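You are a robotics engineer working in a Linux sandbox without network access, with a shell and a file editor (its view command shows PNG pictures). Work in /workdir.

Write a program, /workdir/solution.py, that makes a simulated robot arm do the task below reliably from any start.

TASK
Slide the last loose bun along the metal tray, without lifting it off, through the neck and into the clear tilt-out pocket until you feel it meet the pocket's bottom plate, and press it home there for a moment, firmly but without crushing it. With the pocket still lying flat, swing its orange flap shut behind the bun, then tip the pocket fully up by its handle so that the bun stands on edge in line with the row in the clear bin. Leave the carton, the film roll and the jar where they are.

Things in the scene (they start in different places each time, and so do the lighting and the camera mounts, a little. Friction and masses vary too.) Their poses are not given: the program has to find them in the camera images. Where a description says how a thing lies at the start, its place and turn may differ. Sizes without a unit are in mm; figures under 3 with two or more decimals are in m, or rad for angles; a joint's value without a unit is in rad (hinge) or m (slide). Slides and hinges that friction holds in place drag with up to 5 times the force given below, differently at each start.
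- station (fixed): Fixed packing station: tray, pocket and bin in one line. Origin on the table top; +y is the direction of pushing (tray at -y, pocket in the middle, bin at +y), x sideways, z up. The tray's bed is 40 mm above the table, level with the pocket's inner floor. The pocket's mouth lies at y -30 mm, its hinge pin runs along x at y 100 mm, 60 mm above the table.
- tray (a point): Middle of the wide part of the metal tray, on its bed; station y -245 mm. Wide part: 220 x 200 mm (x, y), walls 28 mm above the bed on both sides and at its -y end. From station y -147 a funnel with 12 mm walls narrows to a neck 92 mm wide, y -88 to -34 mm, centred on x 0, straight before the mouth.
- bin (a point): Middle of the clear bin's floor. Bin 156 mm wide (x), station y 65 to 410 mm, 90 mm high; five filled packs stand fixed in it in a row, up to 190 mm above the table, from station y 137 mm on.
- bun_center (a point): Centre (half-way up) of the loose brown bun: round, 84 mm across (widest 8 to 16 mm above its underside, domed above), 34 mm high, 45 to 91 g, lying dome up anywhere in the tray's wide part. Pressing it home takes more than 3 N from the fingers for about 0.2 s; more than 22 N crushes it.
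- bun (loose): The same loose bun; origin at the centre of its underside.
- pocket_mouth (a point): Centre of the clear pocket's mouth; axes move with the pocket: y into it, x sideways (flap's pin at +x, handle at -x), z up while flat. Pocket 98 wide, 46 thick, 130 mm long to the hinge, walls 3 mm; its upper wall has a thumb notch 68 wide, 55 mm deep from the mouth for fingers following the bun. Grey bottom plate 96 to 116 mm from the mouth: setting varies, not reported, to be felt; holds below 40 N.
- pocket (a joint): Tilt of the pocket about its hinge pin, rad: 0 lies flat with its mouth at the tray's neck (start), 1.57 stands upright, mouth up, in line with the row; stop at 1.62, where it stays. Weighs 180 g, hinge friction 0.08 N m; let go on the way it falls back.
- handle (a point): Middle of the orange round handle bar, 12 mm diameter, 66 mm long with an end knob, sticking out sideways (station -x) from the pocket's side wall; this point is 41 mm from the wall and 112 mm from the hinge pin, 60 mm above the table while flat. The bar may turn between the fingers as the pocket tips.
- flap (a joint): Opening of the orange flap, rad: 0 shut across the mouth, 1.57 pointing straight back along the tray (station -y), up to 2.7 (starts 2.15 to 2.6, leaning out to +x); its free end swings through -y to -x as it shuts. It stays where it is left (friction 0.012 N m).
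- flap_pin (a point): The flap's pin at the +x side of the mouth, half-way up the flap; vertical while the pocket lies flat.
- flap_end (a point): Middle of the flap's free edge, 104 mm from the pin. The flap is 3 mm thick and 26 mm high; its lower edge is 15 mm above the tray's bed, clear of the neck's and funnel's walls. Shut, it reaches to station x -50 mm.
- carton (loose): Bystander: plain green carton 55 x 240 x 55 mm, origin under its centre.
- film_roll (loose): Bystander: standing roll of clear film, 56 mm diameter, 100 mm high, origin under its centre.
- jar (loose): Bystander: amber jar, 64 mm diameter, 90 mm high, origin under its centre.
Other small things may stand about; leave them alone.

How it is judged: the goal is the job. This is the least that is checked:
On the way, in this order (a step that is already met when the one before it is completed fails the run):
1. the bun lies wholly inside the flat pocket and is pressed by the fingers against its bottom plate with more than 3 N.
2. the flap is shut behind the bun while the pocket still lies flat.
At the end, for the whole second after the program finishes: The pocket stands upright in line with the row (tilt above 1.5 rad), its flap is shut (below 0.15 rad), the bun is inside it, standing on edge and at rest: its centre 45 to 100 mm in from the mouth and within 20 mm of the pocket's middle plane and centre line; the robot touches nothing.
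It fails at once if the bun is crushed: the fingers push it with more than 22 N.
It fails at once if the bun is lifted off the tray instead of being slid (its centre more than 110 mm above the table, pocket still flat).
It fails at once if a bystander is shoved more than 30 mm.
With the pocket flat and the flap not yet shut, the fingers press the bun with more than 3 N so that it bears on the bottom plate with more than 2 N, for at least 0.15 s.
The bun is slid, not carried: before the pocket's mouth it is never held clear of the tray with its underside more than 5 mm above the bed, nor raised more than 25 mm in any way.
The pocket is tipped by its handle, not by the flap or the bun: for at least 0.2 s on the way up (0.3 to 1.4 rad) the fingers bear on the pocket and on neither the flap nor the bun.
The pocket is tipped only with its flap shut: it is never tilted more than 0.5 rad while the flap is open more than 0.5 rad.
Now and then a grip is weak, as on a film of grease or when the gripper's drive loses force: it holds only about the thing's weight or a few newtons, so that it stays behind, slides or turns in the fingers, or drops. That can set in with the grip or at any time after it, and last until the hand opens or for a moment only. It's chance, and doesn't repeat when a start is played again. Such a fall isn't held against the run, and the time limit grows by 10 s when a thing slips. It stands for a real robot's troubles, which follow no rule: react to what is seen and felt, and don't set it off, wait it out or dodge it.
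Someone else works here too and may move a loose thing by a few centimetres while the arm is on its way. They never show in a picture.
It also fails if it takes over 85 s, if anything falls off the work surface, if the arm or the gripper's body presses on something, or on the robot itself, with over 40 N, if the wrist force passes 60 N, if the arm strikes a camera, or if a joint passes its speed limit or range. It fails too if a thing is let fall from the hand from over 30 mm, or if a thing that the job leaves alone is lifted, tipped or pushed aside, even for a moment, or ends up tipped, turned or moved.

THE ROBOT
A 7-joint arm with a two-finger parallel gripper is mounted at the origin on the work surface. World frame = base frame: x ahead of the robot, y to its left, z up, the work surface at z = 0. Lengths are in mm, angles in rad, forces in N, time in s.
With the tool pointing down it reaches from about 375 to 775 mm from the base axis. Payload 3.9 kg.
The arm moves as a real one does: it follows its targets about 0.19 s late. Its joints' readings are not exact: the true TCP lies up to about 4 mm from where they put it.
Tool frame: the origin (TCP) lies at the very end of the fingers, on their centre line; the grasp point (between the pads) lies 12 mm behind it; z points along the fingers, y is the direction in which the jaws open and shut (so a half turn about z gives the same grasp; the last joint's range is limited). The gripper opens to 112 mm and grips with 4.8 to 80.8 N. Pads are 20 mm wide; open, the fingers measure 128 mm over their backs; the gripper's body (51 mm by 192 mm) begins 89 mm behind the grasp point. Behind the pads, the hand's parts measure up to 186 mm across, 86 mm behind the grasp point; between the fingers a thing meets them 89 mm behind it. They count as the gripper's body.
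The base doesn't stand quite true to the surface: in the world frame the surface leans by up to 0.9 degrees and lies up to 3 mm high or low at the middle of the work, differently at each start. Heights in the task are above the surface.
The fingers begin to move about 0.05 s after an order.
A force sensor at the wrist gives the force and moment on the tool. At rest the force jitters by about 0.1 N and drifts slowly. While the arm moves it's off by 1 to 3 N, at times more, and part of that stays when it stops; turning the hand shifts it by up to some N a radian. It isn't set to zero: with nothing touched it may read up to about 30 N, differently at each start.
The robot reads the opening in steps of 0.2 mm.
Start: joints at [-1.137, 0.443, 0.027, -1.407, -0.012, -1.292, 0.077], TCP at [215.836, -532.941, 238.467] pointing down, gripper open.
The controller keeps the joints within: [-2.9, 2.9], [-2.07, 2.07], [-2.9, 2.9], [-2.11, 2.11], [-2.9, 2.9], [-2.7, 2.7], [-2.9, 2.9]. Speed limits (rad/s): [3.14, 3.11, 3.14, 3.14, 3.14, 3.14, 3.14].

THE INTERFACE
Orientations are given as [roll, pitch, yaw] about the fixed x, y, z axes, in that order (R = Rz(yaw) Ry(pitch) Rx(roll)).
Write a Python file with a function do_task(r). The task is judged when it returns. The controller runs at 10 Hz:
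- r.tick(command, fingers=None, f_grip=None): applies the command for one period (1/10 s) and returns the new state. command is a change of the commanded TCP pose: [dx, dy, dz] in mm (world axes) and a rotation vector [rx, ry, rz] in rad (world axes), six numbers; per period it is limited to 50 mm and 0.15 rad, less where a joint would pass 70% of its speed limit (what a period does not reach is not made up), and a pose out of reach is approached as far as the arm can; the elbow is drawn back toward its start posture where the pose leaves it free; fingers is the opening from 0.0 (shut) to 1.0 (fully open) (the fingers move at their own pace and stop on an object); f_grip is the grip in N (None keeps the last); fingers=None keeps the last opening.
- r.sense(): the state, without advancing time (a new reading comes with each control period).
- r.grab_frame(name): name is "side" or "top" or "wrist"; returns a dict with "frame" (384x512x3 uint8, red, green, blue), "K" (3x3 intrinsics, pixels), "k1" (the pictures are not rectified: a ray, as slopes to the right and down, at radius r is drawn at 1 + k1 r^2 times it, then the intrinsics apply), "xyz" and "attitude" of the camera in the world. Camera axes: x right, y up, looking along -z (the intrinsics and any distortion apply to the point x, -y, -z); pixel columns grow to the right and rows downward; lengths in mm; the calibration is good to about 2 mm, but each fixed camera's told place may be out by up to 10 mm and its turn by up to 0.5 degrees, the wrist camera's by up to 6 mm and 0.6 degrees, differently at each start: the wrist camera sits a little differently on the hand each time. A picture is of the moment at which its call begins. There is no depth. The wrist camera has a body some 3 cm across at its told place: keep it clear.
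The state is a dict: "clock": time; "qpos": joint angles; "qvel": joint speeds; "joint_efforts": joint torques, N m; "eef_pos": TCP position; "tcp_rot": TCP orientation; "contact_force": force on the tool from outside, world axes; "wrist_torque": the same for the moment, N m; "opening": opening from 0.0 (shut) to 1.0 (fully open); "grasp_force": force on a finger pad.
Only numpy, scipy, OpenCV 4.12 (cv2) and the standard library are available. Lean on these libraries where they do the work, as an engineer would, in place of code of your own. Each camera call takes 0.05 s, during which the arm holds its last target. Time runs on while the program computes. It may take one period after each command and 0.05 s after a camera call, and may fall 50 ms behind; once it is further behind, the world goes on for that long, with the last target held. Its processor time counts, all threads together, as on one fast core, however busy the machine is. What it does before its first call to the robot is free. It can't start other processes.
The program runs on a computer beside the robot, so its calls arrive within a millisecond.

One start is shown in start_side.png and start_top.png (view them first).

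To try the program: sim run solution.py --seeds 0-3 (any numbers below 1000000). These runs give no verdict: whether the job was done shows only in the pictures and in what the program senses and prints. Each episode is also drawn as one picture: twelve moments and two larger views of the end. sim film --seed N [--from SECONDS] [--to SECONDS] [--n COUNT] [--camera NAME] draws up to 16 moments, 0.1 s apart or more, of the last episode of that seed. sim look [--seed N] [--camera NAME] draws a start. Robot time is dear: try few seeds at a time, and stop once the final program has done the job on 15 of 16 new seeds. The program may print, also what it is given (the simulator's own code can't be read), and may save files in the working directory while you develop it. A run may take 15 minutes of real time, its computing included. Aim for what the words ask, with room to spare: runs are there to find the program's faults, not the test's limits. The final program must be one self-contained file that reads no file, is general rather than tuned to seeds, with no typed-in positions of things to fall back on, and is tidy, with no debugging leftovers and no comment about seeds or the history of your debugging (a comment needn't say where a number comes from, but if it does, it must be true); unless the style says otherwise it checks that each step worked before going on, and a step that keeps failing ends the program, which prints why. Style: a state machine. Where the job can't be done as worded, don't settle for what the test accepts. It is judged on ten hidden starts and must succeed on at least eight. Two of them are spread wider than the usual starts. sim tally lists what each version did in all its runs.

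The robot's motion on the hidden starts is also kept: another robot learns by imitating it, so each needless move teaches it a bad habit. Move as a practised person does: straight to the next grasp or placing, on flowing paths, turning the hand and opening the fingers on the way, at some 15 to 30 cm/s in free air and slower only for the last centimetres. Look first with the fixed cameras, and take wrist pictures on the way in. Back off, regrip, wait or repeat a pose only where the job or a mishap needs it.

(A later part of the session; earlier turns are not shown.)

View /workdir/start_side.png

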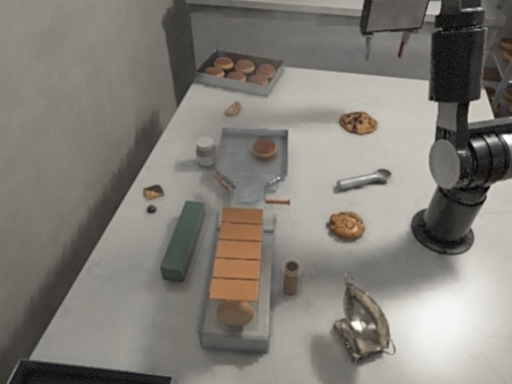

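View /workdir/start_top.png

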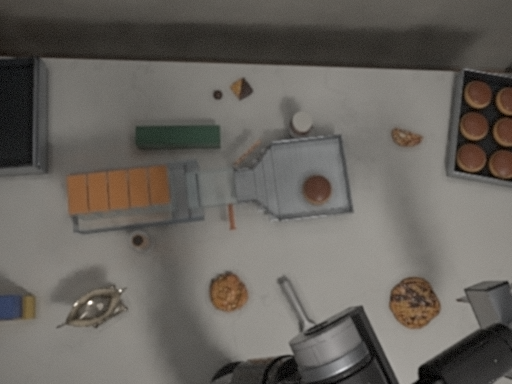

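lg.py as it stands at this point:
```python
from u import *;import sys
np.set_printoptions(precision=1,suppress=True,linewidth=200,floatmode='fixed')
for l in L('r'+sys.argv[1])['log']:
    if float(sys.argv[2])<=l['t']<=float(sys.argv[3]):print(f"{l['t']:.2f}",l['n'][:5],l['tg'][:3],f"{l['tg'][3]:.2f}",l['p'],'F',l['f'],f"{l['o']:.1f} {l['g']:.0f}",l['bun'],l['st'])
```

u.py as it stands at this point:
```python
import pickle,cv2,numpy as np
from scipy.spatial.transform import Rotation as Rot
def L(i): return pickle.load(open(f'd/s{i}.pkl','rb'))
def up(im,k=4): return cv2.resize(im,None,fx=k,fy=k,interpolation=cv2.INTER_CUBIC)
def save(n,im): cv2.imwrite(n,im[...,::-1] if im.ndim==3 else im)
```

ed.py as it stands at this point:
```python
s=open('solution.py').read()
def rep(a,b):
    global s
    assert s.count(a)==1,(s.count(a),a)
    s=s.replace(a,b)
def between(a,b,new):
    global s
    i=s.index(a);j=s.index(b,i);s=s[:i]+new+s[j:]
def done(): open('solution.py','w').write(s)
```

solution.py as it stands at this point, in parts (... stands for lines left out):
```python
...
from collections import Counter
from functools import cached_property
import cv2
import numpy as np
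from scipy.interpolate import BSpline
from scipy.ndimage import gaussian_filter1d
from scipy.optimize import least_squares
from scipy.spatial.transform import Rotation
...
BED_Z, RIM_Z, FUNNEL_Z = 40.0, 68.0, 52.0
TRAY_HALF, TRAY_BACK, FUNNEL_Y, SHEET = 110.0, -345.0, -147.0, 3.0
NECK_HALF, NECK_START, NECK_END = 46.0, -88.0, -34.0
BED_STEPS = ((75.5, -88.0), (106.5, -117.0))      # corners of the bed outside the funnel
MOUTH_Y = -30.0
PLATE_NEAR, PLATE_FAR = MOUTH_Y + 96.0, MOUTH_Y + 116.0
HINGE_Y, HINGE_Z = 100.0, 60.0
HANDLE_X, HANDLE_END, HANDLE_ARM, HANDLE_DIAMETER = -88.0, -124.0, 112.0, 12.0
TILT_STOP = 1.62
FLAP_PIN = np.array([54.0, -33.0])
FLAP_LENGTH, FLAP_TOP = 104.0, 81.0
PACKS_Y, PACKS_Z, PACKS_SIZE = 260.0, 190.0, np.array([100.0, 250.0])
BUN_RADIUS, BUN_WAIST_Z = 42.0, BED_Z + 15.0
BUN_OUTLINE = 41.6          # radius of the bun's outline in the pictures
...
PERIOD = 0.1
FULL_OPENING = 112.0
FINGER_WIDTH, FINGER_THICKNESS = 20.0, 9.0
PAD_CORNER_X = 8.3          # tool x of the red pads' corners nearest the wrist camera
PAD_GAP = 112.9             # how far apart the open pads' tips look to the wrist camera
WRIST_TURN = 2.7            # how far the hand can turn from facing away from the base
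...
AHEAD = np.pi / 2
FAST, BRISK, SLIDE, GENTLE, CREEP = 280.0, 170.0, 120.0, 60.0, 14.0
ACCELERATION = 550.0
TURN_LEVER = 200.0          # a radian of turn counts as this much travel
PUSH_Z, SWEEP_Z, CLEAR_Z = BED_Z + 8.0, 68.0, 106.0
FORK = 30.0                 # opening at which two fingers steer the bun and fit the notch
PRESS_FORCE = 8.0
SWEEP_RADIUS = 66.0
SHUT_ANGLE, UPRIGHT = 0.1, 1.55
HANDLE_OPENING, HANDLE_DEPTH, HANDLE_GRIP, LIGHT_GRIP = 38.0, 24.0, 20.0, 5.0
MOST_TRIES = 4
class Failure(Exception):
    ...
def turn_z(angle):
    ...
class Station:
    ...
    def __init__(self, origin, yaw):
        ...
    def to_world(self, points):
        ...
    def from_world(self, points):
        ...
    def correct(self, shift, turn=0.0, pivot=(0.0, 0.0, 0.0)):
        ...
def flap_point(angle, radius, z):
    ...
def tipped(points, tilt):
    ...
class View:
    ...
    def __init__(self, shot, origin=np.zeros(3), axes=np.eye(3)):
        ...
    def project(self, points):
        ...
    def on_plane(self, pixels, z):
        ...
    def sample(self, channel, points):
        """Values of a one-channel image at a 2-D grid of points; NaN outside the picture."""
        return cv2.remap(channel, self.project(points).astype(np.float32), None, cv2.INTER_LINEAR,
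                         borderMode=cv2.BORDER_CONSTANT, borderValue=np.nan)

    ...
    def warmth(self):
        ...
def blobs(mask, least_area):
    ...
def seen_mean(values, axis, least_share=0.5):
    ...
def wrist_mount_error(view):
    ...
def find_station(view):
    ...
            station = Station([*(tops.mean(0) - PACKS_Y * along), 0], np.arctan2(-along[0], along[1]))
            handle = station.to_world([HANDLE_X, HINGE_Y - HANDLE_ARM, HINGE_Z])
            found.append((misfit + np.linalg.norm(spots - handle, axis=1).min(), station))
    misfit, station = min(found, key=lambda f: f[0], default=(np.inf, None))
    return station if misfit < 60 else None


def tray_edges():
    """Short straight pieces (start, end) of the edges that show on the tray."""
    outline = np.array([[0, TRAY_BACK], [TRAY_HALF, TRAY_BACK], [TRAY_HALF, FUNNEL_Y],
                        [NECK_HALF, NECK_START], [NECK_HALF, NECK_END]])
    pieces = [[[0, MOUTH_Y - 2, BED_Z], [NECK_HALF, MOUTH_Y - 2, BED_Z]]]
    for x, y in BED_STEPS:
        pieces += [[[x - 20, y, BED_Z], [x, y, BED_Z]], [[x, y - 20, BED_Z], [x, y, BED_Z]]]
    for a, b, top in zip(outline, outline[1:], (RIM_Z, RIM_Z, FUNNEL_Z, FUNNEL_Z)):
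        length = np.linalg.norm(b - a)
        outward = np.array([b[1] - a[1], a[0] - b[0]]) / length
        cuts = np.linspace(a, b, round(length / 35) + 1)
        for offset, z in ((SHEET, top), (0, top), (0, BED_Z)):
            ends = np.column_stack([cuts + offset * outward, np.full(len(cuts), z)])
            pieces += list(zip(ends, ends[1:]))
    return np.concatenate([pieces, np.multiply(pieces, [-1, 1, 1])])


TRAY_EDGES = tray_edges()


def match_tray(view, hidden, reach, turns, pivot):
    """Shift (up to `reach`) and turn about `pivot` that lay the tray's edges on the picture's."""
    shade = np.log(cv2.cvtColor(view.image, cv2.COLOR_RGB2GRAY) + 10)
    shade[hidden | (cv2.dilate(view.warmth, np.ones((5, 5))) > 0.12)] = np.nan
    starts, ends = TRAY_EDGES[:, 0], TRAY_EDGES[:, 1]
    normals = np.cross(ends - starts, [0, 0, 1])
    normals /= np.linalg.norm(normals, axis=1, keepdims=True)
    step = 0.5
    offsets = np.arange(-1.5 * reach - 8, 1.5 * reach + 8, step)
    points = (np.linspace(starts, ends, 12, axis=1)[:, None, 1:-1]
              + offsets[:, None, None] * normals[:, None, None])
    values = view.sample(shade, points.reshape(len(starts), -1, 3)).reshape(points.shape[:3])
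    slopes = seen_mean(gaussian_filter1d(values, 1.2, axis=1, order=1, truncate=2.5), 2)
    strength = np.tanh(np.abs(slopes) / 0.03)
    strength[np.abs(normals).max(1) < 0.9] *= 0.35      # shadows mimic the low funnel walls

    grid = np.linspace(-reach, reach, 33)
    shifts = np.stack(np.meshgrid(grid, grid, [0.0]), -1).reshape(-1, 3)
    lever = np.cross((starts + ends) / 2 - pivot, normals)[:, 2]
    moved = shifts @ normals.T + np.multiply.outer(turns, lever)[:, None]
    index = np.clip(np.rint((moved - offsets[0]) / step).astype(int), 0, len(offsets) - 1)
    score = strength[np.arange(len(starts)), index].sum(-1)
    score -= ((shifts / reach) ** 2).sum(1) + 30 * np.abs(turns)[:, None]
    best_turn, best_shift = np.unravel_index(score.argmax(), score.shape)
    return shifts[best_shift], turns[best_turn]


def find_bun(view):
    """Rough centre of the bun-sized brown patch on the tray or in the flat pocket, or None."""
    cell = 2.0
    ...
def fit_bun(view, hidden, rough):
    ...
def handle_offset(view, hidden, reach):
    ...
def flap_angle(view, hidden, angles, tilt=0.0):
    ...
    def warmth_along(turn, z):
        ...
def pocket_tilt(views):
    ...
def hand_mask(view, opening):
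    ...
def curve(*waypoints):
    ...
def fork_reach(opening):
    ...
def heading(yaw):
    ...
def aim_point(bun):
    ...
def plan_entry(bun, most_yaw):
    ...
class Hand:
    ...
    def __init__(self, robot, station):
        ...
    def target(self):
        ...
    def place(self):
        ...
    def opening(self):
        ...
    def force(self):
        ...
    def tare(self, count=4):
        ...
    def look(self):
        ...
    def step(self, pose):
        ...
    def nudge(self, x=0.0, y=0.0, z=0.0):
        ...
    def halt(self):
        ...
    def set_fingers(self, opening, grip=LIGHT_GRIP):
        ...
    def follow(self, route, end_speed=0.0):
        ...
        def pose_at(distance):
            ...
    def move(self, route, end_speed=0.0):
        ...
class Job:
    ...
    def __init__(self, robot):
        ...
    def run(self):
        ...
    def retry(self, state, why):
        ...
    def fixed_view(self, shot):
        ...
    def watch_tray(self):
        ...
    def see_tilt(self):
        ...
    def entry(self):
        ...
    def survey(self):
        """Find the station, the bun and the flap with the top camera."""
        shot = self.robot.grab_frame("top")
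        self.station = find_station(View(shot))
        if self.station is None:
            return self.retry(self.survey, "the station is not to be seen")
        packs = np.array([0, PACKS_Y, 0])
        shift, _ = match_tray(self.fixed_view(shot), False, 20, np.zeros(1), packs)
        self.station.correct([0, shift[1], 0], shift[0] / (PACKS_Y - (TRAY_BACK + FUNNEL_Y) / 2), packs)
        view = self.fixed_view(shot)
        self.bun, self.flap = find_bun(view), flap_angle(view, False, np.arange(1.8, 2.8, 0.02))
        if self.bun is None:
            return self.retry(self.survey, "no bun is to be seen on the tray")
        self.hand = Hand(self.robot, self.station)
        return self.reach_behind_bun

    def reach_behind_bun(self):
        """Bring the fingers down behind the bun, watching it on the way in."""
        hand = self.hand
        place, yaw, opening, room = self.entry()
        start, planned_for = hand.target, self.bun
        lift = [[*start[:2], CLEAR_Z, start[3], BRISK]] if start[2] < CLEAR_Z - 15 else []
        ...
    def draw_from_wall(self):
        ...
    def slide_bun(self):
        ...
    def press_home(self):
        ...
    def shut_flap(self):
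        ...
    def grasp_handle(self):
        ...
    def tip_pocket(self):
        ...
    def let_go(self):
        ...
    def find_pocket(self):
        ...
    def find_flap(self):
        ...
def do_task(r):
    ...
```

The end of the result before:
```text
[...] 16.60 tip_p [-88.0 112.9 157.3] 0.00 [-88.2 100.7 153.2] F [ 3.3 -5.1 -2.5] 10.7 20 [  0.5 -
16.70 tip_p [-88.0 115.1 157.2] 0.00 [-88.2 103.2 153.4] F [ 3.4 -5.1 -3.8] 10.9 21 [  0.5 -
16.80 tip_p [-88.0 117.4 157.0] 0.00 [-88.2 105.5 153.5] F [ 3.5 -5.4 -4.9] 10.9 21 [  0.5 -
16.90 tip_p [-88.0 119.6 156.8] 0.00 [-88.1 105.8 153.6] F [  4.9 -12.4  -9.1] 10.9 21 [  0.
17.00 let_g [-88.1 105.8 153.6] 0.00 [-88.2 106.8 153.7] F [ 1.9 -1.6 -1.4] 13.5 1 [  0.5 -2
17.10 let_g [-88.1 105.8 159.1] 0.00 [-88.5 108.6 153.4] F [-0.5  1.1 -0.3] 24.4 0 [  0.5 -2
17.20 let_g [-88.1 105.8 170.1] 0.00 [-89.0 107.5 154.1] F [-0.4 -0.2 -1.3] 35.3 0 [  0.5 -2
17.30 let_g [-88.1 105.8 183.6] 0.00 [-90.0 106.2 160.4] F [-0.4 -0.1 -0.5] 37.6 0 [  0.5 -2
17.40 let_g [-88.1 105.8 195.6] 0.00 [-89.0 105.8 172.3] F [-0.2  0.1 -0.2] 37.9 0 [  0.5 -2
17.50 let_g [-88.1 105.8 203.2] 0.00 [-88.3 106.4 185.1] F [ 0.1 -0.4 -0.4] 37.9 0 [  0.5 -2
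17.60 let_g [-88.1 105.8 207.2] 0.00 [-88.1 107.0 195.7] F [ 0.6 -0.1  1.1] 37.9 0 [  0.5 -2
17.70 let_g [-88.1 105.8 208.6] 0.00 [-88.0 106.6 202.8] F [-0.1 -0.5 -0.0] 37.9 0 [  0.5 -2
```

```bash
cd /workdir; python3 lg.py 4 2 9; python3 lg.py 5 14.6 17 | cut -c1-84;python3 lg.py 3 14.4 17 | cut -c1-84; python3 lg.py 1 2.4 4.6; python3 - <<'E'
from u import *
F=[f['frame'] for f in L('r4')['F'] if f['state']=='slide_bun'][-8:]
save('z.png',np.vstack([np.hstack(F[:4]),np.hstack(F[4:])]))
for i in (0,1,2,3,5):
    l=[x for x in L(f'r{i}')['log'] if x['n']=='grasp_handle'];k=[x for x in l if x['g']>15][0]
    print(i,(k['st']-l[0]['st']).round(1),k['p'].round(1),k['f'].round(),L(f'r{i}')['mount'].round(1))
E
```

View /workdir/z.png

```text
2.00 reach [ -19.1 -294.8  205.3] 1.32 [ -40.9 -329.9  222.3] F [0.1 0.2 1.2] 30.1 0 [   5.8 -195.0] [552.4  11.4   0.0 -18.5]
2.10 reach [  -7.7 -278.4  197.1] 1.44 [ -29.5 -312.9  216.7] F [-0.8  0.1  0.5] 30.1 0 [   5.8 -195.0] [552.4  11.4   0.0 -18.5]
2.20 reach [   3.1 -263.0  184.1] 1.56 [ -18.1 -296.2  209.6] F [-0.3  0.9 -0.1] 30.1 0 [   5.8 -195.0] [552.4  11.4   0.0 -18.5]
2.35 reach [   8.1 -263.2  163.7] 1.64 [  -8.4 -283.1  195.6] F [ 1.0  1.4 -1.1] 30.1 0 [   9.2 -202.6] [557.1  19.6   0.9 -17.3]
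2.45 reach [  11.3 -262.8  142.9] 1.65 [   1.3 -274.4  184.5] F [0.6 0.6 0.6] 30.1 0 [   9.2 -202.6] [557.1  19.6   0.9 -17.3]
2.60 reach [  16.4 -283.8  120.3] 1.67 [  10.5 -285.1  158.7] F [-0.8  0.5 -0.7] 30.1 0 [  10.5 -224.1] [558.3  40.6   1.9 -16.1]
2.75 reach [  16.9 -284.1  101.0] 1.67 [  15.7 -284.6  133.1] F [-0.4 -0.3 -0.2] 30.1 0 [  10.9 -224.4] [558.5  40.8   2.3 -16.3]
2.85 reach [  16.9 -284.1   86.8] 1.67 [  17.2 -284.6  117.3] F [ 0.1  0.1 -0.5] 30.1 0 [  10.9 -224.4] [558.5  40.8   2.3 -16.3]
3.00 reach [  17.0 -284.1   76.8] 1.67 [  17.3 -284.4   95.9] F [-0.3  0.4 -1.1] 30.1 0 [  11.1 -224.4] [559.1  40.7   2.6 -16.6]
3.10 reach [  17.0 -284.1   69.3] 1.67 [  17.6 -284.5   86.3] F [-0.2 -0.3 -0.0] 30.1 0 [  11.1 -224.4] [559.1  40.7   2.6 -16.6]
3.25 reach [  17.0 -284.1   62.5] 1.67 [  17.4 -285.4   74.3] F [ 0.3  0.3 -0.5] 30.1 0 [  11.3 -224.4] [559.6  40.7   2.9 -16.8]
3.35 reach [  17.0 -284.1   56.4] 1.67 [  17.6 -285.7   68.7] F [0.9 0.5 0.7] 30.1 0 [  11.3 -224.4] [559.6  40.7   2.9 -16.8]
3.45 reach [  16.9 -284.1   50.4] 1.67 [  17.5 -285.2   62.7] F [ 1.4 -0.3  0.4] 30.1 0 [  11.3 -224.4] [559.6  40.7   2.9 -16.8]
3.55 reach [  16.9 -284.1   48.0] 1.67 [  17.3 -284.9   56.6] F [ 0.3 -0.1  0.1] 30.1 0 [  11.3 -224.4] [559.6  40.7   2.9 -16.8]
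3.65 slide [  16.3 -278.2   48.0] 1.67 [  16.9 -284.6   51.9] F [ 0.2  0.1 -0.9] 30.1 0 [  11.3 -224.4] [559.6  40.7   2.9 -16.8]
3.75 slide [  15.3 -269.9   48.0] 1.67 [  16.5 -282.1   49.5] F [ 0.2 -0.5  0.3] 30.1 0 [  11.3 -224.4] [559.6  40.7   2.9 -16.8]
3.85 slide [  13.8 -260.0   48.0] 1.66 [  15.7 -276.2   48.0] F [ 0.1 -0.5  0.6] 30.1 0 [  11.3 -224.4] [559.6  40.7   2.9 -16.8]
4.00 slide [  11.9 -249.0   47.9] 1.66 [  12.9 -264.0   44.7] F [ 0.1 -1.1 -0.6] 30.1 0 [  11.3 -224.2] [559.9  40.6   3.2 -16.8]
4.10 slide [  10.1 -237.5   47.9] 1.65 [  11.9 -256.3   44.9] F [ 0.4 -0.8 -0.9] 30.1 0 [  11.3 -224.2] [559.9  40.6   3.2 -16.8]
4.20 slide [   8.2 -225.6   48.0] 1.64 [  10.9 -246.7   46.3] F [ 0.7 -1.0 -0.2] 30.1 0 [  11.3 -224.2] [559.9  40.6   3.2 -16.8]
4.35 slide [   6.3 -213.8   48.0] 1.64 [   9.0 -231.2   48.0] F [ 0.1 -0.3 -0.5] 30.1 0 [   6.2 -199.1] [560.6  40.4   3.2 -17.1]
4.45 slide [   4.7 -202.2   48.0] 1.63 [   7.8 -222.4   48.4] F [ 0.2 -1.1 -0.0] 30.1 0 [   6.2 -199.1] [560.6  40.4   3.2 -17.1]
4.55 slide [   3.3 -190.9   48.0] 1.62 [   6.2 -212.1   48.5] F [ 0.1  0.2 -0.9] 30.1 0 [   6.2 -199.1] [560.6  40.4   3.2 -17.1]
4.70 slide [   2.1 -179.9   48.0] 1.61 [   4.1 -196.7   48.8] F [ 0.5 -0.3  0.1] 30.1 0 [   2.5 -164.8] [560.9  40.5   3.1 -17.1]
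4.80 slide [   1.4 -169.4   48.0] 1.60 [   3.2 -188.3   48.7] F [ 0.7 -1.1  0.9] 30.1 0 [   2.5 -164.8] [560.9  40.5   3.1 -17.1]
4.90 slide [   1.0 -159.5   48.0] 1.59 [   2.3 -178.6   48.7] F [ 0.8 -0.1 -0.0] 30.1 0 [   2.5 -164.8] [560.9  40.5   3.1 -17.1]
5.05 slide [   0.5 -150.1   48.0] 1.58 [   1.2 -164.7   48.7] F [ 0.3  0.6 -0.5] 30.1 0 [  -0.2 -131.2] [561.2  40.4   3.1 -17.1]
5.15 slide [   0.3 -141.2   48.0] 1.58 [   0.9 -157.3   48.7] F [-0.0  0.6 -0.2] 30.1 0 [  -0.2 -131.2] [561.2  40.4   3.1 -17.1]
5.25 slide [   0.1 -132.5   48.0] 1.57 [   0.6 -149.1   48.7] F [ 0.8 -0.4 -0.4] 30.1 0 [  -0.2 -131.2] [561.2  40.4   3.1 -17.1]
5.40 slide [  -0.2 -123.9   48.0] 1.57 [  -0.4 -136.8   48.7] F [ 0.0 -0.1 -0.1] 30.1 0 [  -0.7 -101.2] [561.4  40.0   3.1 -17.1]
5.50 slide [  -0.1 -115.6   48.0] 1.57 [  -1.0 -130.4   48.8] F [ 0.4 -0.6 -0.1] 30.1 0 [  -0.7 -101.2] [561.4  40.0   3.1 -17.1]
5.60 slide [  -0.1 -107.3   48.0] 1.57 [  -1.6 -123.1   48.8] F [0.5 0.0 0.0] 30.1 0 [  -0.7 -101.2] [561.4  40.0   3.1 -17.1]
5.75 slide [ -0.5 -99.2  48.0] 1.57 [  -1.4 -111.8   50.0] F [ 0.6 -0.1  0.4] 30.1 0 [ -3.0 -75.6] [562.3  39.9   3.0 -17.1]
5.85 slide [ -0.3 -91.3  48.0] 1.57 [   0.1 -105.4   51.0] F [-0.1 -0.8  0.2] 30.1 0 [ -3.0 -75.6] [562.3  39.9   3.0 -17.1]
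5.95 slide [ -0.2 -83.6  48.0] 1.57 [  1.0 -98.2  50.7] F [-0.0 -1.0 -0.0] 30.1 0 [ -3.0 -75.6] [562.3  39.9   3.0 -17.1]
6.10 slide [ -0.1 -76.2  48.0] 1.57 [  1.2 -87.4  49.4] F [0.2 0.0 0.2] 30.1 0 [  0.5 -50.7] [562.3  39.9   3.0 -17.1]
6.20 slide [ -0.0 -69.1  48.0] 1.57 [  0.6 -81.8  49.0] F [ 0.4 -0.0  0.5] 30.1 0 [  0.5 -50.7] [562.3  39.9   3.0 -17.1]
6.30 slide [ -0.0 -62.3  48.0] 1.57 [  0.5 -75.4  48.8] F [-0.1 -0.9  0.6] 30.1 0 [  0.5 -50.7] [562.3  39.9   3.0 -17.1]
6.45 slide [ -0.0 -56.0  48.0] 1.57 [  0.3 -65.9  48.6] F [ 0.3 -0.4 -0.1] 30.1 0 [  0.0 -27.9] [562.3  39.9   3.0 -17.1]
6.55 slide [ -0.0 -50.2  48.0] 1.57 [  0.2 -61.0  48.6] F [ 0.7 -0.5  0.5] 30.1 0 [  0.0 -27.9] [562.3  39.9   3.0 -17.1]
6.65 slide [ -0.0 -45.0  48.0] 1.57 [  0.2 -55.6  48.7] F [ 0.4 -0.8  0.4] 30.1 0 [  0.0 -27.9] [562.3  39.9   3.0 -17.1]
6.75 slide [ -0.0 -40.3  48.0] 1.57 [  0.1 -50.4  48.6] F [ 0.0 -7.5  0.6] 30.1 4 [  0.0 -27.9] [562.3  39.9   3.0 -17.1]
6.85 slide [ -0.0 -36.2  48.0] 1.57 [ -0.8 -49.9  48.7] F [  0.2 -16.7   1.0] 30.1 7 [  0.0 -27.9] [562.3  39.9   3.0 -17.1]
6.95 slide [ -0.8 -57.9  50.7] 1.57 [ -1.2 -49.8  48.7] F [  0.4 -18.5   0.9] 30.1 8 [  0.0 -27.9] [562.3  39.9   3.0 -17.1]
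7.10 reach [ -0.8 -58.0  56.2] 1.57 [ -1.4 -50.6  48.6] F [ 1.0 -3.0  2.5] 30.1 1 [  0.0 -27.9] [562.3  39.9   3.0 -17.1]
7.20 reach [ -0.8 -58.3  67.2] 1.57 [ -2.0 -51.8  49.4] F [ 0.6 -0.2 -0.8] 30.1 0 [  0.0 -27.9] [562.3  39.9   3.0 -17.1]
7.30 reach [ -0.8 -59.9  83.6] 1.57 [ -3.5 -54.5  56.1] F [ 1.1 -0.2 -0.3] 30.1 0 [  0.0 -27.9] [562.3  39.9   3.0 -17.1]
7.45 reach [ -0.6 -66.6 102.9] 1.57 [ -1.1 -58.0  75.8] F [ 0.2  0.0 -0.1] 30.1 0 [  0.0 -27.9] [562.3  39.9   3.0 -17.1]
7.55 reach [ -0.0 -85.0 103.2] 1.57 [ -0.7 -62.1  89.2] F [0.4 0.7 1.5] 30.1 0 [  0.0 -27.9] [562.3  39.9   3.0 -17.1]
7.70 reach [  0.0 -87.9  89.0] 1.57 [  0.9 -77.7 101.3] F [ 0.4 -0.4  1.9] 30.1 0 [  0.0 -27.9] [562.3  39.9   3.0 -17.1]
7.80 reach [  0.0 -87.9  78.5] 1.57 [  2.2 -84.7 101.2] F [ 0.5 -0.6  0.5] 30.1 0 [  0.0 -27.9] [562.3  39.9   3.0 -17.1]
7.95 reach [  0.0 -87.9  70.6] 1.57 [  2.5 -87.6  89.0] F [-1.0  1.3 -1.4] 30.1 0 [  0.0 -27.9] [562.3  39.9   3.0 -17.1]
8.05 reach [  0.0 -87.9  63.8] 1.57 [  1.4 -88.6  79.8] F [-0.1 -0.5 -1.0] 30.1 0 [  0.0 -27.9] [562.3  39.9   3.0 -17.1]
8.20 reach [  0.0 -87.9  57.5] 1.57 [  0.6 -90.3  68.6] F [-0.1 -0.7 -1.6] 30.1 0 [  0.0 -27.9] [562.3  39.9   3.0 -17.1]
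8.30 reach [  0.0 -87.9  51.5] 1.57 [  0.6 -90.9  63.2] F [-0.4  0.1 -0.6] 30.1 0 [  0.0 -27.9] [562.3  39.9   3.0 -17.1]
8.40 reach [  0.0 -87.9  48.0] 1.57 [  0.5 -90.2  57.5] F [-1.0 -0.2 -1.5] 30.1 0 [  0.0 -27.9] [562.3  39.9   3.0 -17.1]
14.60 grasp [-88.0 -12.0  36.0] 0.00 [-88.0 -12.4  37.2] F [-0.1  0.2 -0.0] 35.3 0 [
14.70 grasp [-88.0 -12.0  36.0] 0.00 [-87.9 -12.4  36.7] F [-0.0  0.1 -0.1] 24.4 0 [
14.80 grasp [-88.0 -12.0  36.0] 0.00 [-87.8 -11.6  36.3] F [-2.1 15.9  3.1] 12.3 8 [
14.90 grasp [-88.0 -12.0  36.0] 0.00 [-87.9 -10.7  36.1] F [-5.3  4.2 14.8] 10.7 20 
15.00 grasp [-88.0 -12.0  36.0] 0.00 [-87.9 -10.7  35.9] F [-7.0  4.1 22.4] 10.7 20 
15.10 tip_p [-88.0 -11.3  41.5] 0.00 [-87.8 -10.7  35.8] F [-9.6  4.1 29.0] 10.7 20 
15.20 tip_p [-88.0 -10.4  49.1] 0.00 [-88.0 -10.7  36.3] F [-2.0  3.3  1.9] 10.7 20 
15.30 tip_p [-88.0  -8.8  58.7] 0.00 [-88.1 -10.7  39.0] F [ 7.8  4.9 -6.9] 10.7 20 
15.40 tip_p [-88.0  -6.0  70.3] 0.00 [-88.1 -10.4  46.2] F [ 7.7  4.9 -7.9] 10.7 20 
15.50 tip_p [-88.0  -2.0  81.7] 0.00 [-88.2  -9.4  55.7] F [ 5.1  7.4 -8.6] 10.7 20 
15.60 tip_p [-88.0   3.1  92.6] 0.00 [-88.2  -7.0  66.1] F [  4.6   9.3 -10.0] 10.7 
15.70 tip_p [-88.0   9.3 102.9] 0.00 [-88.2  -3.4  76.9] F [  4.8   8.0 -11.6] 10.7 
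15.80 tip_p [-88.0  16.6 112.6] 0.00 [-88.3   1.1  87.4] F [  4.9   5.6 -11.1] 10.7 
15.90 tip_p [-88.0  24.8 121.5] 0.00 [-88.3   6.4  97.5] F [  3.6   3.1 -10.3] 10.7 
16.00 tip_p [-88.0  33.8 129.6] 0.00 [-88.3  12.7 107.0] F [ 4.3  1.1 -9.2] 10.7 20 
16.10 tip_p [-88.0  43.5 136.7] 0.00 [-88.2  21.0 117.2] F [ 3.8  0.0 -7.6] 10.7 20 
16.20 tip_p [-88.0  53.8 143.0] 0.00 [-88.1  31.2 127.3] F [ 2.8 -1.0 -8.4] 10.7 20 
16.30 tip_p [-88.0  64.7 148.1] 0.00 [-88.1  42.3 135.8] F [ 3.3 -1.8 -7.6] 10.7 20 
16.40 tip_p [-88.0  76.0 152.1] 0.00 [-88.0  53.7 142.7] F [ 2.9 -2.5 -8.7] 10.7 20 
16.50 tip_p [-88.0  85.5 154.5] 0.00 [-87.9  66.2 148.5] F [  5.4   2.0 -20.9] 10.7 
16.60 tip_p [-88.0  92.9 155.4] 0.00 [-87.7  78.8 152.8] F [ 10.6   5.4 -41.9] 10.9 
16.70 tip_p [-87.7  78.8 152.8] 0.00 [-87.8  86.9 154.6] F [ 11.8   3.0 -42.1] 11.1 
16.80 find_ [-87.7  78.8 158.3] 0.00 [-89.0  87.1 155.4] F [-1.0 -0.0  0.3] 13.7 0 [
16.90 find_ [-87.7  78.8 169.3] 0.00 [-90.0  85.0 157.0] F [ 0.0  0.3 -0.7] 24.6 0 [
17.00 find_ [-87.7  78.8 185.8] 0.00 [-89.5  82.0 163.0] F [0.6 0.4 0.4] 35.3 0 [  0
14.45 grasp [-88.0 -12.0  36.0] 0.00 [-87.9 -12.2  36.9] F [ 0.1 -0.1  0.2] 24.4 0 [
14.55 grasp [-88.0 -12.0  36.0] 0.00 [-87.8 -11.4  36.7] F [ 0.0 16.8  3.1] 12.3 9 [
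14.65 grasp [-88.0 -12.0  36.0] 0.00 [-87.9 -10.5  36.5] F [-2.3  3.6 12.1] 10.7 20 
14.75 grasp [-88.0 -12.0  36.0] 0.00 [-87.9 -10.4  36.4] F [-3.1  3.2 14.0] 10.7 20 
14.85 tip_p [-88.0 -11.2  41.5] 0.00 [-87.9 -10.4  36.4] F [-4.2  3.0 16.9] 10.7 20 
14.95 tip_p [-88.0 -10.2  49.1] 0.00 [-88.0 -10.5  36.5] F [0.5 4.8 7.5] 10.7 20 [  
15.05 tip_p [-88.0  -8.6  58.7] 0.00 [-88.1 -10.5  39.0] F [ 7.6  6.0 -6.5] 10.7 20 
15.15 tip_p [-88.0  -5.7  70.3] 0.00 [-88.3 -10.1  45.9] F [ 8.4  4.8 -6.4] 10.7 20 
15.25 tip_p [-88.0  -1.7  81.7] 0.00 [-88.6  -9.0  55.2] F [ 6.5 -4.0 -6.1] 10.7 20 
15.35 tip_p [-88.0   3.3  92.6] 0.00 [-88.8  -6.9  65.9] F [ 6.6 -5.8 -5.4] 10.7 20 
15.45 tip_p [-88.0   9.3 103.0] 0.00 [-89.0  -3.6  77.0] F [ 5.0 -7.8 -3.9] 10.9 21 
15.55 tip_p [-88.0  16.3 112.7] 0.00 [-89.2   0.7  87.7] F [ 5.6 -8.8 -4.1] 10.9 21 
15.65 tip_p [-88.0  24.1 121.8] 0.00 [-89.4   6.3  97.9] F [ 5.5 -6.1 -2.7] 10.9 21 
15.75 tip_p [-88.0  32.9 130.0] 0.00 [-89.6  12.9 107.4] F [ 4.2 -2.1 -6.9] 10.9 21 
15.85 tip_p [-88.0  42.4 137.2] 0.00 [-89.8  20.9 116.8] F [ 3.1 -2.7 -8.4] 10.9 21 
15.95 tip_p [-88.0  52.6 143.5] 0.00 [-90.0  31.4 126.5] F [ 2.3 -1.6 -8.9] 10.9 21 
16.05 tip_p [-88.0  63.5 148.7] 0.00 [-90.0  43.0 134.9] F [  0.2   0.4 -14.4] 10.9 
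16.15 tip_p [-88.0  74.9 152.6] 0.00 [-90.0  54.3 141.8] F [  0.0   2.1 -19.1] 11.1 
16.25 tip_p [-88.0  84.5 154.6] 0.00 [-90.0  65.4 147.0] F [ -0.3   1.9 -21.6] 11.4 
16.35 tip_p [-88.0  92.1 155.2] 0.00 [-90.0  75.7 150.7] F [ -1.1   1.2 -26.5] 11.4 
16.45 tip_p [-88.0  98.1 155.0] 0.00 [-89.9  84.2 152.9] F [ -2.0   0.5 -28.4] 11.6 
16.55 tip_p [-88.0 102.7 154.2] 0.00 [-89.9  91.2 154.2] F [ -2.3  -1.0 -32.4] 11.6 
16.65 tip_p [-88.0 106.2 153.0] 0.00 [-89.8  96.8 154.9] F [ -3.9  -2.1 -34.7] 11.6 
16.75 tip_p [-89.8  96.8 154.9] 0.00 [-89.7 100.9 155.2] F [ -3.3  -2.8 -35.3] 11.6 
16.85 find_ [-89.8  96.8 160.4] 0.00 [-87.9 101.4 156.7] F [-1.7 -0.5 -2.1] 14.2 0 [
16.95 find_ [-89.8  96.8 171.4] 0.00 [-85.6 101.5 160.8] F [0.3 0.6 0.6] 25.1 0 [  0
2.41 reach [ -43.6 -289.6  188.4] 1.32 [ -71.4 -290.3  204.8] F [-1.3  0.3  0.7] 30.1 0 [ -17.9 -234.8] [538.1 -24.2  -0.7  19.7]
2.51 reach [ -29.8 -289.0  169.9] 1.41 [ -60.4 -290.5  200.0] F [-1.4  1.0  1.9] 30.1 0 [ -17.9 -234.8] [538.1 -24.2  -0.7  19.7]
2.66 reach [ -28.2 -292.9  148.4] 1.41 [ -41.8 -291.0  182.0] F [ 0.3 -0.3  1.3] 30.1 0 [ -17.3 -237.1] [535.1 -23.0  -0.5  20.9]
2.76 reach [ -27.3 -294.5  128.7] 1.42 [ -32.5 -290.5  168.2] F [-0.8 -0.1  1.1] 30.1 0 [ -17.3 -237.1] [535.1 -23.0  -0.5  20.9]
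2.91 reach [ -26.8 -295.6  110.8] 1.42 [ -26.3 -294.2  144.1] F [-0.4 -0.8 -1.7] 30.1 0 [ -17.2 -237.5] [535.1 -23.0  -0.5  20.9]
3.01 reach [ -26.5 -296.2   95.2] 1.42 [ -26.1 -295.6  128.2] F [-0.6 -0.2 -1.4] 30.1 0 [ -17.2 -237.5] [535.1 -23.0  -0.5  20.9]
3.16 reach [ -26.4 -296.4   82.6] 1.42 [ -26.7 -296.4  105.2] F [ 0.5 -0.9 -1.2] 30.1 0 [ -17.0 -237.6] [534.6 -23.1  -0.4  21.1]
3.26 reach [ -26.3 -296.6   73.9] 1.42 [ -26.4 -297.1   93.9] F [ 0.9  0.3 -0.5] 30.1 0 [ -17.0 -237.6] [534.6 -23.1  -0.4  21.1]
3.41 reach [ -26.6 -297.0   88.1] 1.42 [ -27.4 -298.3   80.4] F [ 0.2 -0.3 -0.7] 30.1 0 [ -17.2 -237.9] [534.8 -22.6  -0.4  21.1]
3.56 reach [ -26.3 -297.4  104.1] 1.42 [ -28.2 -296.0   79.6] F [-0.4  0.4 -1.4] 30.1 0 [ -17.2 -238.3] [534.1 -22.3  -0.3  21.4]
3.66 reach [ -26.2 -297.4   89.0] 1.42 [ -28.0 -296.0   87.2] F [-0.9  0.4  0.2] 30.1 0 [ -17.2 -238.3] [534.1 -22.3  -0.3  21.4]
3.81 reach [ -26.2 -297.5   78.4] 1.42 [ -27.4 -297.6   91.5] F [-0.5  0.3  0.8] 30.1 0 [ -17.1 -238.6] [534.1 -22.0  -0.3  21.4]
3.91 reach [ -26.2 -297.4   70.6] 1.42 [ -25.3 -299.6   90.6] F [-0.5  0.1  1.3] 30.1 0 [ -17.1 -238.6] [534.1 -22.0  -0.3  21.4]
4.06 reach [ -26.2 -297.5   63.7] 1.42 [ -24.8 -300.0   79.8] F [ 0.8  0.1 -0.0] 30.1 0 [ -17.2 -239.0] [534.0 -21.7  -0.2  21.4]
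4.16 reach [ -26.2 -297.4   57.5] 1.42 [ -25.3 -298.9   71.9] F [ 0.6 -0.2  0.4] 30.1 0 [ -17.2 -239.0] [534.0 -21.7  -0.2  21.4]
4.26 reach [ -26.2 -297.4   51.5] 1.42 [ -25.7 -298.4   64.7] F [ 0.4 -0.9  0.2] 30.1 0 [ -17.2 -239.0] [534.0 -21.7  -0.2  21.4]
4.36 reach [ -26.2 -297.3   48.0] 1.42 [ -25.9 -298.1   58.0] F [ 0.8 -0.4  0.4] 30.1 0 [ -17.2 -239.0] [534.0 -21.7  -0.2  21.4]
4.46 slide [ -25.0 -291.4   48.0] 1.42 [ -26.1 -297.6   52.6] F [ 0.3 -0.7  0.0] 30.1 0 [ -17.2 -239.0] [534.0 -21.7  -0.2  21.4]
4.56 slide [ -23.3 -283.1   48.0] 1.43 [ -26.0 -295.1   49.6] F [ 0.5 -0.7  0.7] 30.1 0 [ -17.2 -239.0] [534.0 -21.7  -0.2  21.4]
0 [0.6 2.9 0.  0. ] [-88.  -12.6  36.4] [-1. -4.  7.] [ 3.2 -0.8  1.4]
1 [0. 0. 0. 0.] [-87.8 -10.5  36.4] [-4.  5. 14.] [2.7 4.9 0.3]
2 [0. 0. 0. 0.] [-87.8 -10.7  36.3] [-4.  8. 14.] [ 3.9 -0.5 -1.5]
3 [0. 0. 0. 0.] [-87.9 -10.5  36.5] [-2.  4. 12.] [-0.2  0.6  2.1]
5 [0. 0. 0. 0.] [-87.9 -10.7  36.1] [-5.  4. 15.] [-4.7 -1.  -2.8]
```

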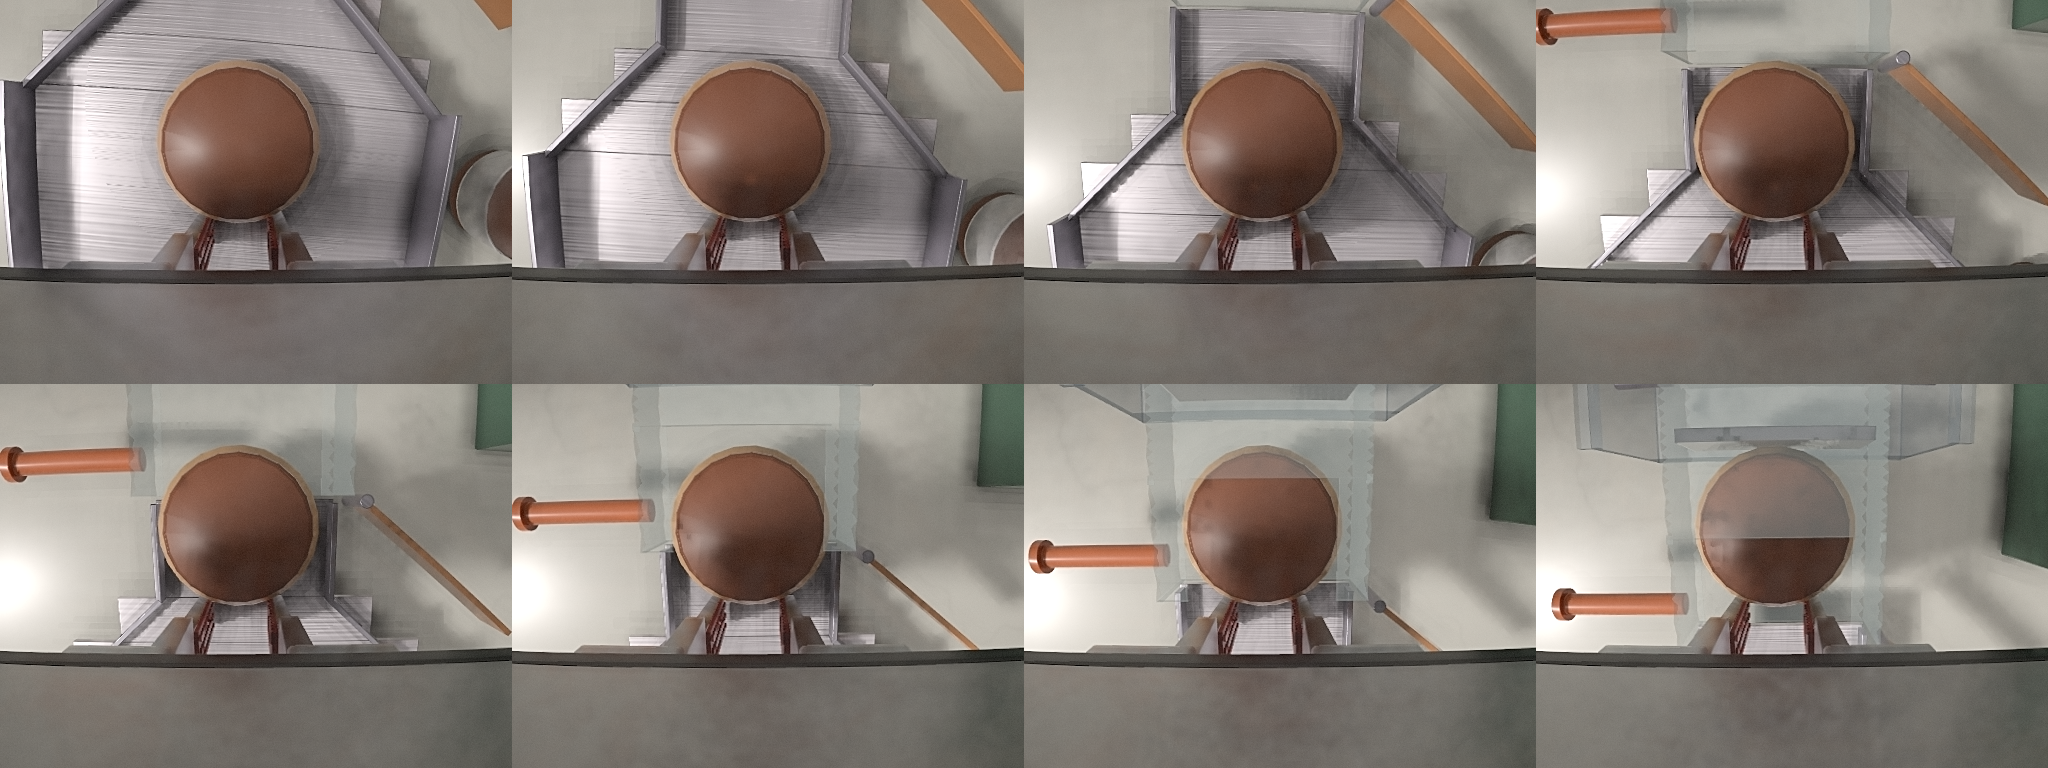

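```bash
cd /workdir; mkdir -p bench; cat > mk.py <<'E'
from u import *;import sys
for i in sys.argv[1:]:
    d=L('r'+i);S=[l for l in d['log'] if l['n']=='slide_bun'];st=S[-1]['st'].copy();st[3]/=100
    if i=='4' and st[1]>30: st[:2]-=32*np.array([.17,.985])
    pickle.dump(dict(st=st,F=[f for f in d['F'] if f['name']=='wrist' and f['state'] in('survey','reach_behind_bun','slide_bun')],mount=d['mount']),open(f'bench/{i}.pkl','wb'))
E
python3 mk.py 0 1 2 3 4 5
python3 - <<'E'
from ed import *
between("def tray_edges","    grid = np.linspace(-reach",'''def tray_edges():
    """Short straight pieces (start, end) of the tray's edges, and which of them are its outline."""
    walls = np.array([[0, TRAY_BACK], [TRAY_HALF, TRAY_BACK], [TRAY_HALF, FUNNEL_Y],
                      [NECK_HALF, NECK_START], [NECK_HALF, NECK_END]])
    outer, inner = [[[0, MOUTH_Y - 2, BED_Z], [NECK_HALF, MOUTH_Y - 2, BED_Z]]], []
    for x, y in BED_STEPS:
        outer += [[[x - 20, y, BED_Z], [x, y, BED_Z]], [[x, y - 20, BED_Z], [x, y, BED_Z]]]
    for a, b, top in zip(walls, walls[1:], (RIM_Z, RIM_Z, FUNNEL_Z, FUNNEL_Z)):
        if (a != b).all():      # shadows mimic the low, slanting funnel walls
            continue
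        length = np.linalg.norm(b - a)
        outward = np.array([b[1] - a[1], a[0] - b[0]]) / length
        cuts = np.linspace(a, b, round(length / 35) + 1)
        for pieces, offset, z in ((outer, SHEET, top), (inner, 0, top), (inner, 0, BED_Z)):
            ends = np.column_stack([cuts + offset * outward, np.full(len(cuts), z)])
            pieces += zip(ends, ends[1:])
    half = np.array(outer + inner)
    return np.concatenate([half, half * [-1, 1, 1]]), np.tile(np.arange(len(half)) < len(outer), 2)


TRAY_EDGES, TRAY_OUTLINE = tray_edges()
PAR=[1,1,1]

def match_tray(view, hidden, reach, turns, pivot):
    """Shift (up to `reach`) and turn about `pivot` that lay the tray's edges on the picture's."""
    logs = cv2.log(view.image + 10)
    logs[hidden | (cv2.dilate(view.warmth, np.ones((5, 5))) > 0.12)] = np.nan
    starts, ends = TRAY_EDGES[:, 0], TRAY_EDGES[:, 1]
    normals = np.cross(ends - starts, [0, 0, 1])
    normals /= np.linalg.norm(normals, axis=1, keepdims=True)
    step = 0.5
    offsets = np.arange(-reach - 10, reach + 10, step)
    points = (np.linspace(starts, ends, 12, axis=1)[:, None, 1:-1]
              + offsets[:, None, None] * normals[:, None, None])
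    values = view.sample(logs, points.reshape(len(starts), -1, 3)).reshape(points.shape)
    slopes = seen_mean(np.gradient(values, axis=1), 2)
    shade = slopes.mean(-1)
    # Edges count by how they stand out from their surroundings, which the bed's brushing does not.
    sharp = np.tanh(np.abs(gaussian_filter1d(shade, 1)) / 0.04)
    strength = sharp - PAR[0]*gaussian_filter1d(sharp, 10)
    tint = np.linalg.norm(gaussian_filter1d(slopes - shade[..., None], 3, axis=1), axis=-1)
    broad = PAR[1]*np.tanh(tint / 0.006) + PAR[2]*np.tanh(np.abs(gaussian_filter1d(shade, 3)) / 0.04)
    strength[TRAY_OUTLINE] += broad[TRAY_OUTLINE]

''')
rep("borderValue=np.nan","borderValue=(np.nan,) * 4")
rep("Values of a one-channel image at","Values of an image at")
done()
E
cat > b.py <<'E'
from u import *;import solution as S,glob,time,sys;from solution import *
np.set_printoptions(precision=0,suppress=True,linewidth=220)
s0=L(0)['s'];rng=np.random.default_rng(0)
for par in eval(sys.argv[1]):
  S.PAR=par;print(par)
  for n in sorted(glob.glob('bench/*.pkl')):
    d=pickle.load(open(n,'rb'));t0=View(d['F'][0],s0['eef_pos'],Rot.from_euler('xyz',s0['tcp_rot']).as_matrix());t0.place+=d['mount'];hid=hand_mask(t0,30);o=[]
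    for f in d['F'][1:15]:
        st=Station(d['st'][:3],d['st'][3]);st.origin[2]=d['F'][6]['st'][0][2];e=np.append(rng.uniform(-15,15,2),0);st.correct(-e);v=View(f,st.origin,turn_z(st.yaw));v.place+=v.axes@t0.axes.T@d['mount']
        t=time.process_time();sh,tu=match_tray(v,hid,28,np.linspace(-.012,.012,5),v.place*[1,1,0]);t=time.process_time()-t;o.append('%3.0f,%-3.0f'%tuple((sh-e)[:2]))
    print(n[6:-4].rjust(3),' '.join(o),round(t,3))
E
python3 b.py "[(0,0,0),(1,0,0),(1,1,0),(1,1,1),(1,2,1)]"
```

```text
(0, 0, 0)
  0  -4,2    -4,1    -2,-28  -3,-9   -1,-29  -2,1    -0,2     0,-1   -0,-29   1,1     0,-1    0,1     0,-0  0.038
  1  -3,1    -4,1    -2,14   -3,16   -3,18   -3,-24  -3,31   -2,18   -3,5    -2,-29  -2,-28  -2,-26   0,-3   -1,-1  0.03
  2  -0,-0   -0,-0   -1,-1   -1,0     0,-23  -1,-17  -1,-1    1,-16   1,-1    0,-1    0,0     2,-1  0.034
  3  -3,-1   -2,-2   -1,-2   -1,-2   -1,-1   -1,0    -1,-28   1,-27  -0,-24   0,-30   1,-1    1,-1    1,-0    0,-1  0.027
  4  -4,3    -2,-7   -3,2    -3,2    -2,-27  -2,4    -1,-15  -1,2     2,3    -2,4     1,-4    1,12   -3,-2   -9,-2  0.029
  5  -2,4    -3,-2   -2,-1   -2,-1   -2,14    6,-25  -2,-15   1,-22   1,-3    0,-29   2,-1   -1,-1    1,-1  0.029
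(1, 0, 0)
  0   9,0    -3,1    -3,0    -2,-28  -3,1    -2,-27  -1,3    -3,1     0,0    -1,-0    1,-3    0,0     1,-1  0.027
  1  -4,-0   -4,13   -3,13   -2,14   -2,14   -3,-24  -2,13   -3,18   -3,9    -2,-1   -2,1    -2,-28  -1,-2   -1,0   0.028
  2  -2,1    -1,1    -0,-1   -0,1    -1,1    -1,-16   0,-0    0,0     1,1     2,0    -0,1     2,-2  0.024
  3  -3,-1   -3,-3   -2,-1   -2,-3   -1,-2   -1,0     0,5    -3,-14   0,1     1,0     1,0    -0,0    -0,-1    1,-1  0.029
  4  -3,15   -2,3    -2,-26  -3,-15  -3,-27  -2,4    -2,-25  -2,-25  -0,2    -0,3    -1,2    -0,16    2,13    1,2   0.028
  5  -3,4    -3,-3   -2,-3   -1,-1   -2,-1   -2,-20 -20,1    -1,-1   -1,-0   -1,-2   -1,1     0,-2   -1,-0  0.028
(1, 1, 0)
  0  -4,0    -3,0    -2,-0   -3,-23  -1,2    -1,2    -0,0    -2,1     0,0    -0,0    -1,1     0,1     0,1   0.031
  1  -3,1    -4,-1   -2,14   -3,1    -3,0    -3,-19  -2,18   -3,18   -3,7    -3,6    -2,1    -0,-0   -0,-0   -1,-0  0.027
  2  -1,0     0,1    -1,0    -0,0    -1,-0   -0,-18  -0,1    -1,-0    0,-1    1,-0    1,1     1,-2  0.029
  3  -3,-0   -2,-1   -2,-1   -2,-2   -2,-1   -1,-1    0,-27  -0,1    -1,-12   0,1    -0,-1    1,-1    0,-1    1,-1  0.031
  4  -3,3    -2,-26  -3,4    -2,3    -2,3    -2,5    -2,-25  -1,2    -0,4    -1,4     0,2     0,16    6,-2   -5,4   0.028
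  5  -2,-0   -3,-2   -2,-1   -1,-2   -1,-1   -2,-19  -1,-1   -2,-2   -0,0     0,0    -1,-1    1,-0   -1,-0  0.028
(1, 1, 1)
  0  -5,1    -4,1    -2,-0   -2,2    -2,1    -2,1    -1,2    -2,0    -0,-1    0,0     0,-1    1,0     1,18  0.031
  1  -3,2    -3,0    -3,15   -3,16   -3,-24  -3,-22  -2,18   -3,19   -3,15   -2,-29  -2,0    -1,0    -1,-28   1,-2  0.026
  2  -0,0     0,-0   -1,0    -1,0    -0,1     0,2    -0,0    -0,0    -0,-1    1,-1    1,0     1,-0  0.028
  3  -3,-0   -2,-1   -2,11   -1,-3   -1,-2   -0,16   -3,1    -0,-6   -0,-0   -1,1    -0,0     0,0     0,-1    2,-0  0.029
  4  -4,2    -3,-7   -2,-18  -3,-13  -2,-12  18,4    -1,-12  -1,-24  -0,2    -0,3    -1,2     1,17    1,-2   11,4   0.032
  5   2,0    -1,1    -2,-2   -2,-1   -1,0    -2,15   -2,1    -2,-18   2,-29   0,1     1,0     1,-1   -0,-1  0.028
(1, 2, 1)
  0  -4,1    -4,1    -3,0    -2,1    -1,2    -2,1    -1,1    -2,1    -1,-1   -1,-1   -0,1     0,1     1,-1  0.029
  1  -3,1    -3,1    -3,15   -3,16   -3,18   -3,31   -2,-23  -2,18   -2,-17  -2,4    -2,-0   -1,-0   -0,-1   -0,-0  0.027
  2  -1,-0   -1,0    -0,0    -1,1    -1,-0    0,2    -1,0    -0,-1   -0,-1    1,-1    0,1    -0,1   0.027
  3  -4,-1   -3,-2   -2,-2   -2,-3   -2,11   -1,19    0,1     0,2    -0,1    -1,1     1,0    -0,-0    1,0     2,1   0.027
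  4  -4,3    -3,-15  -3,2    -2,-9   -1,-13  -3,-16  -2,-26  -2,3    -1,3    -1,5     0,2     1,7     1,2     4,-7  0.03
  5  -3,2    -2,1    -2,-2   -1,16   -1,-1   -2,12   -1,1    -1,-8   -0,1     0,-1    1,0    -0,-1    0,-1  0.029
```

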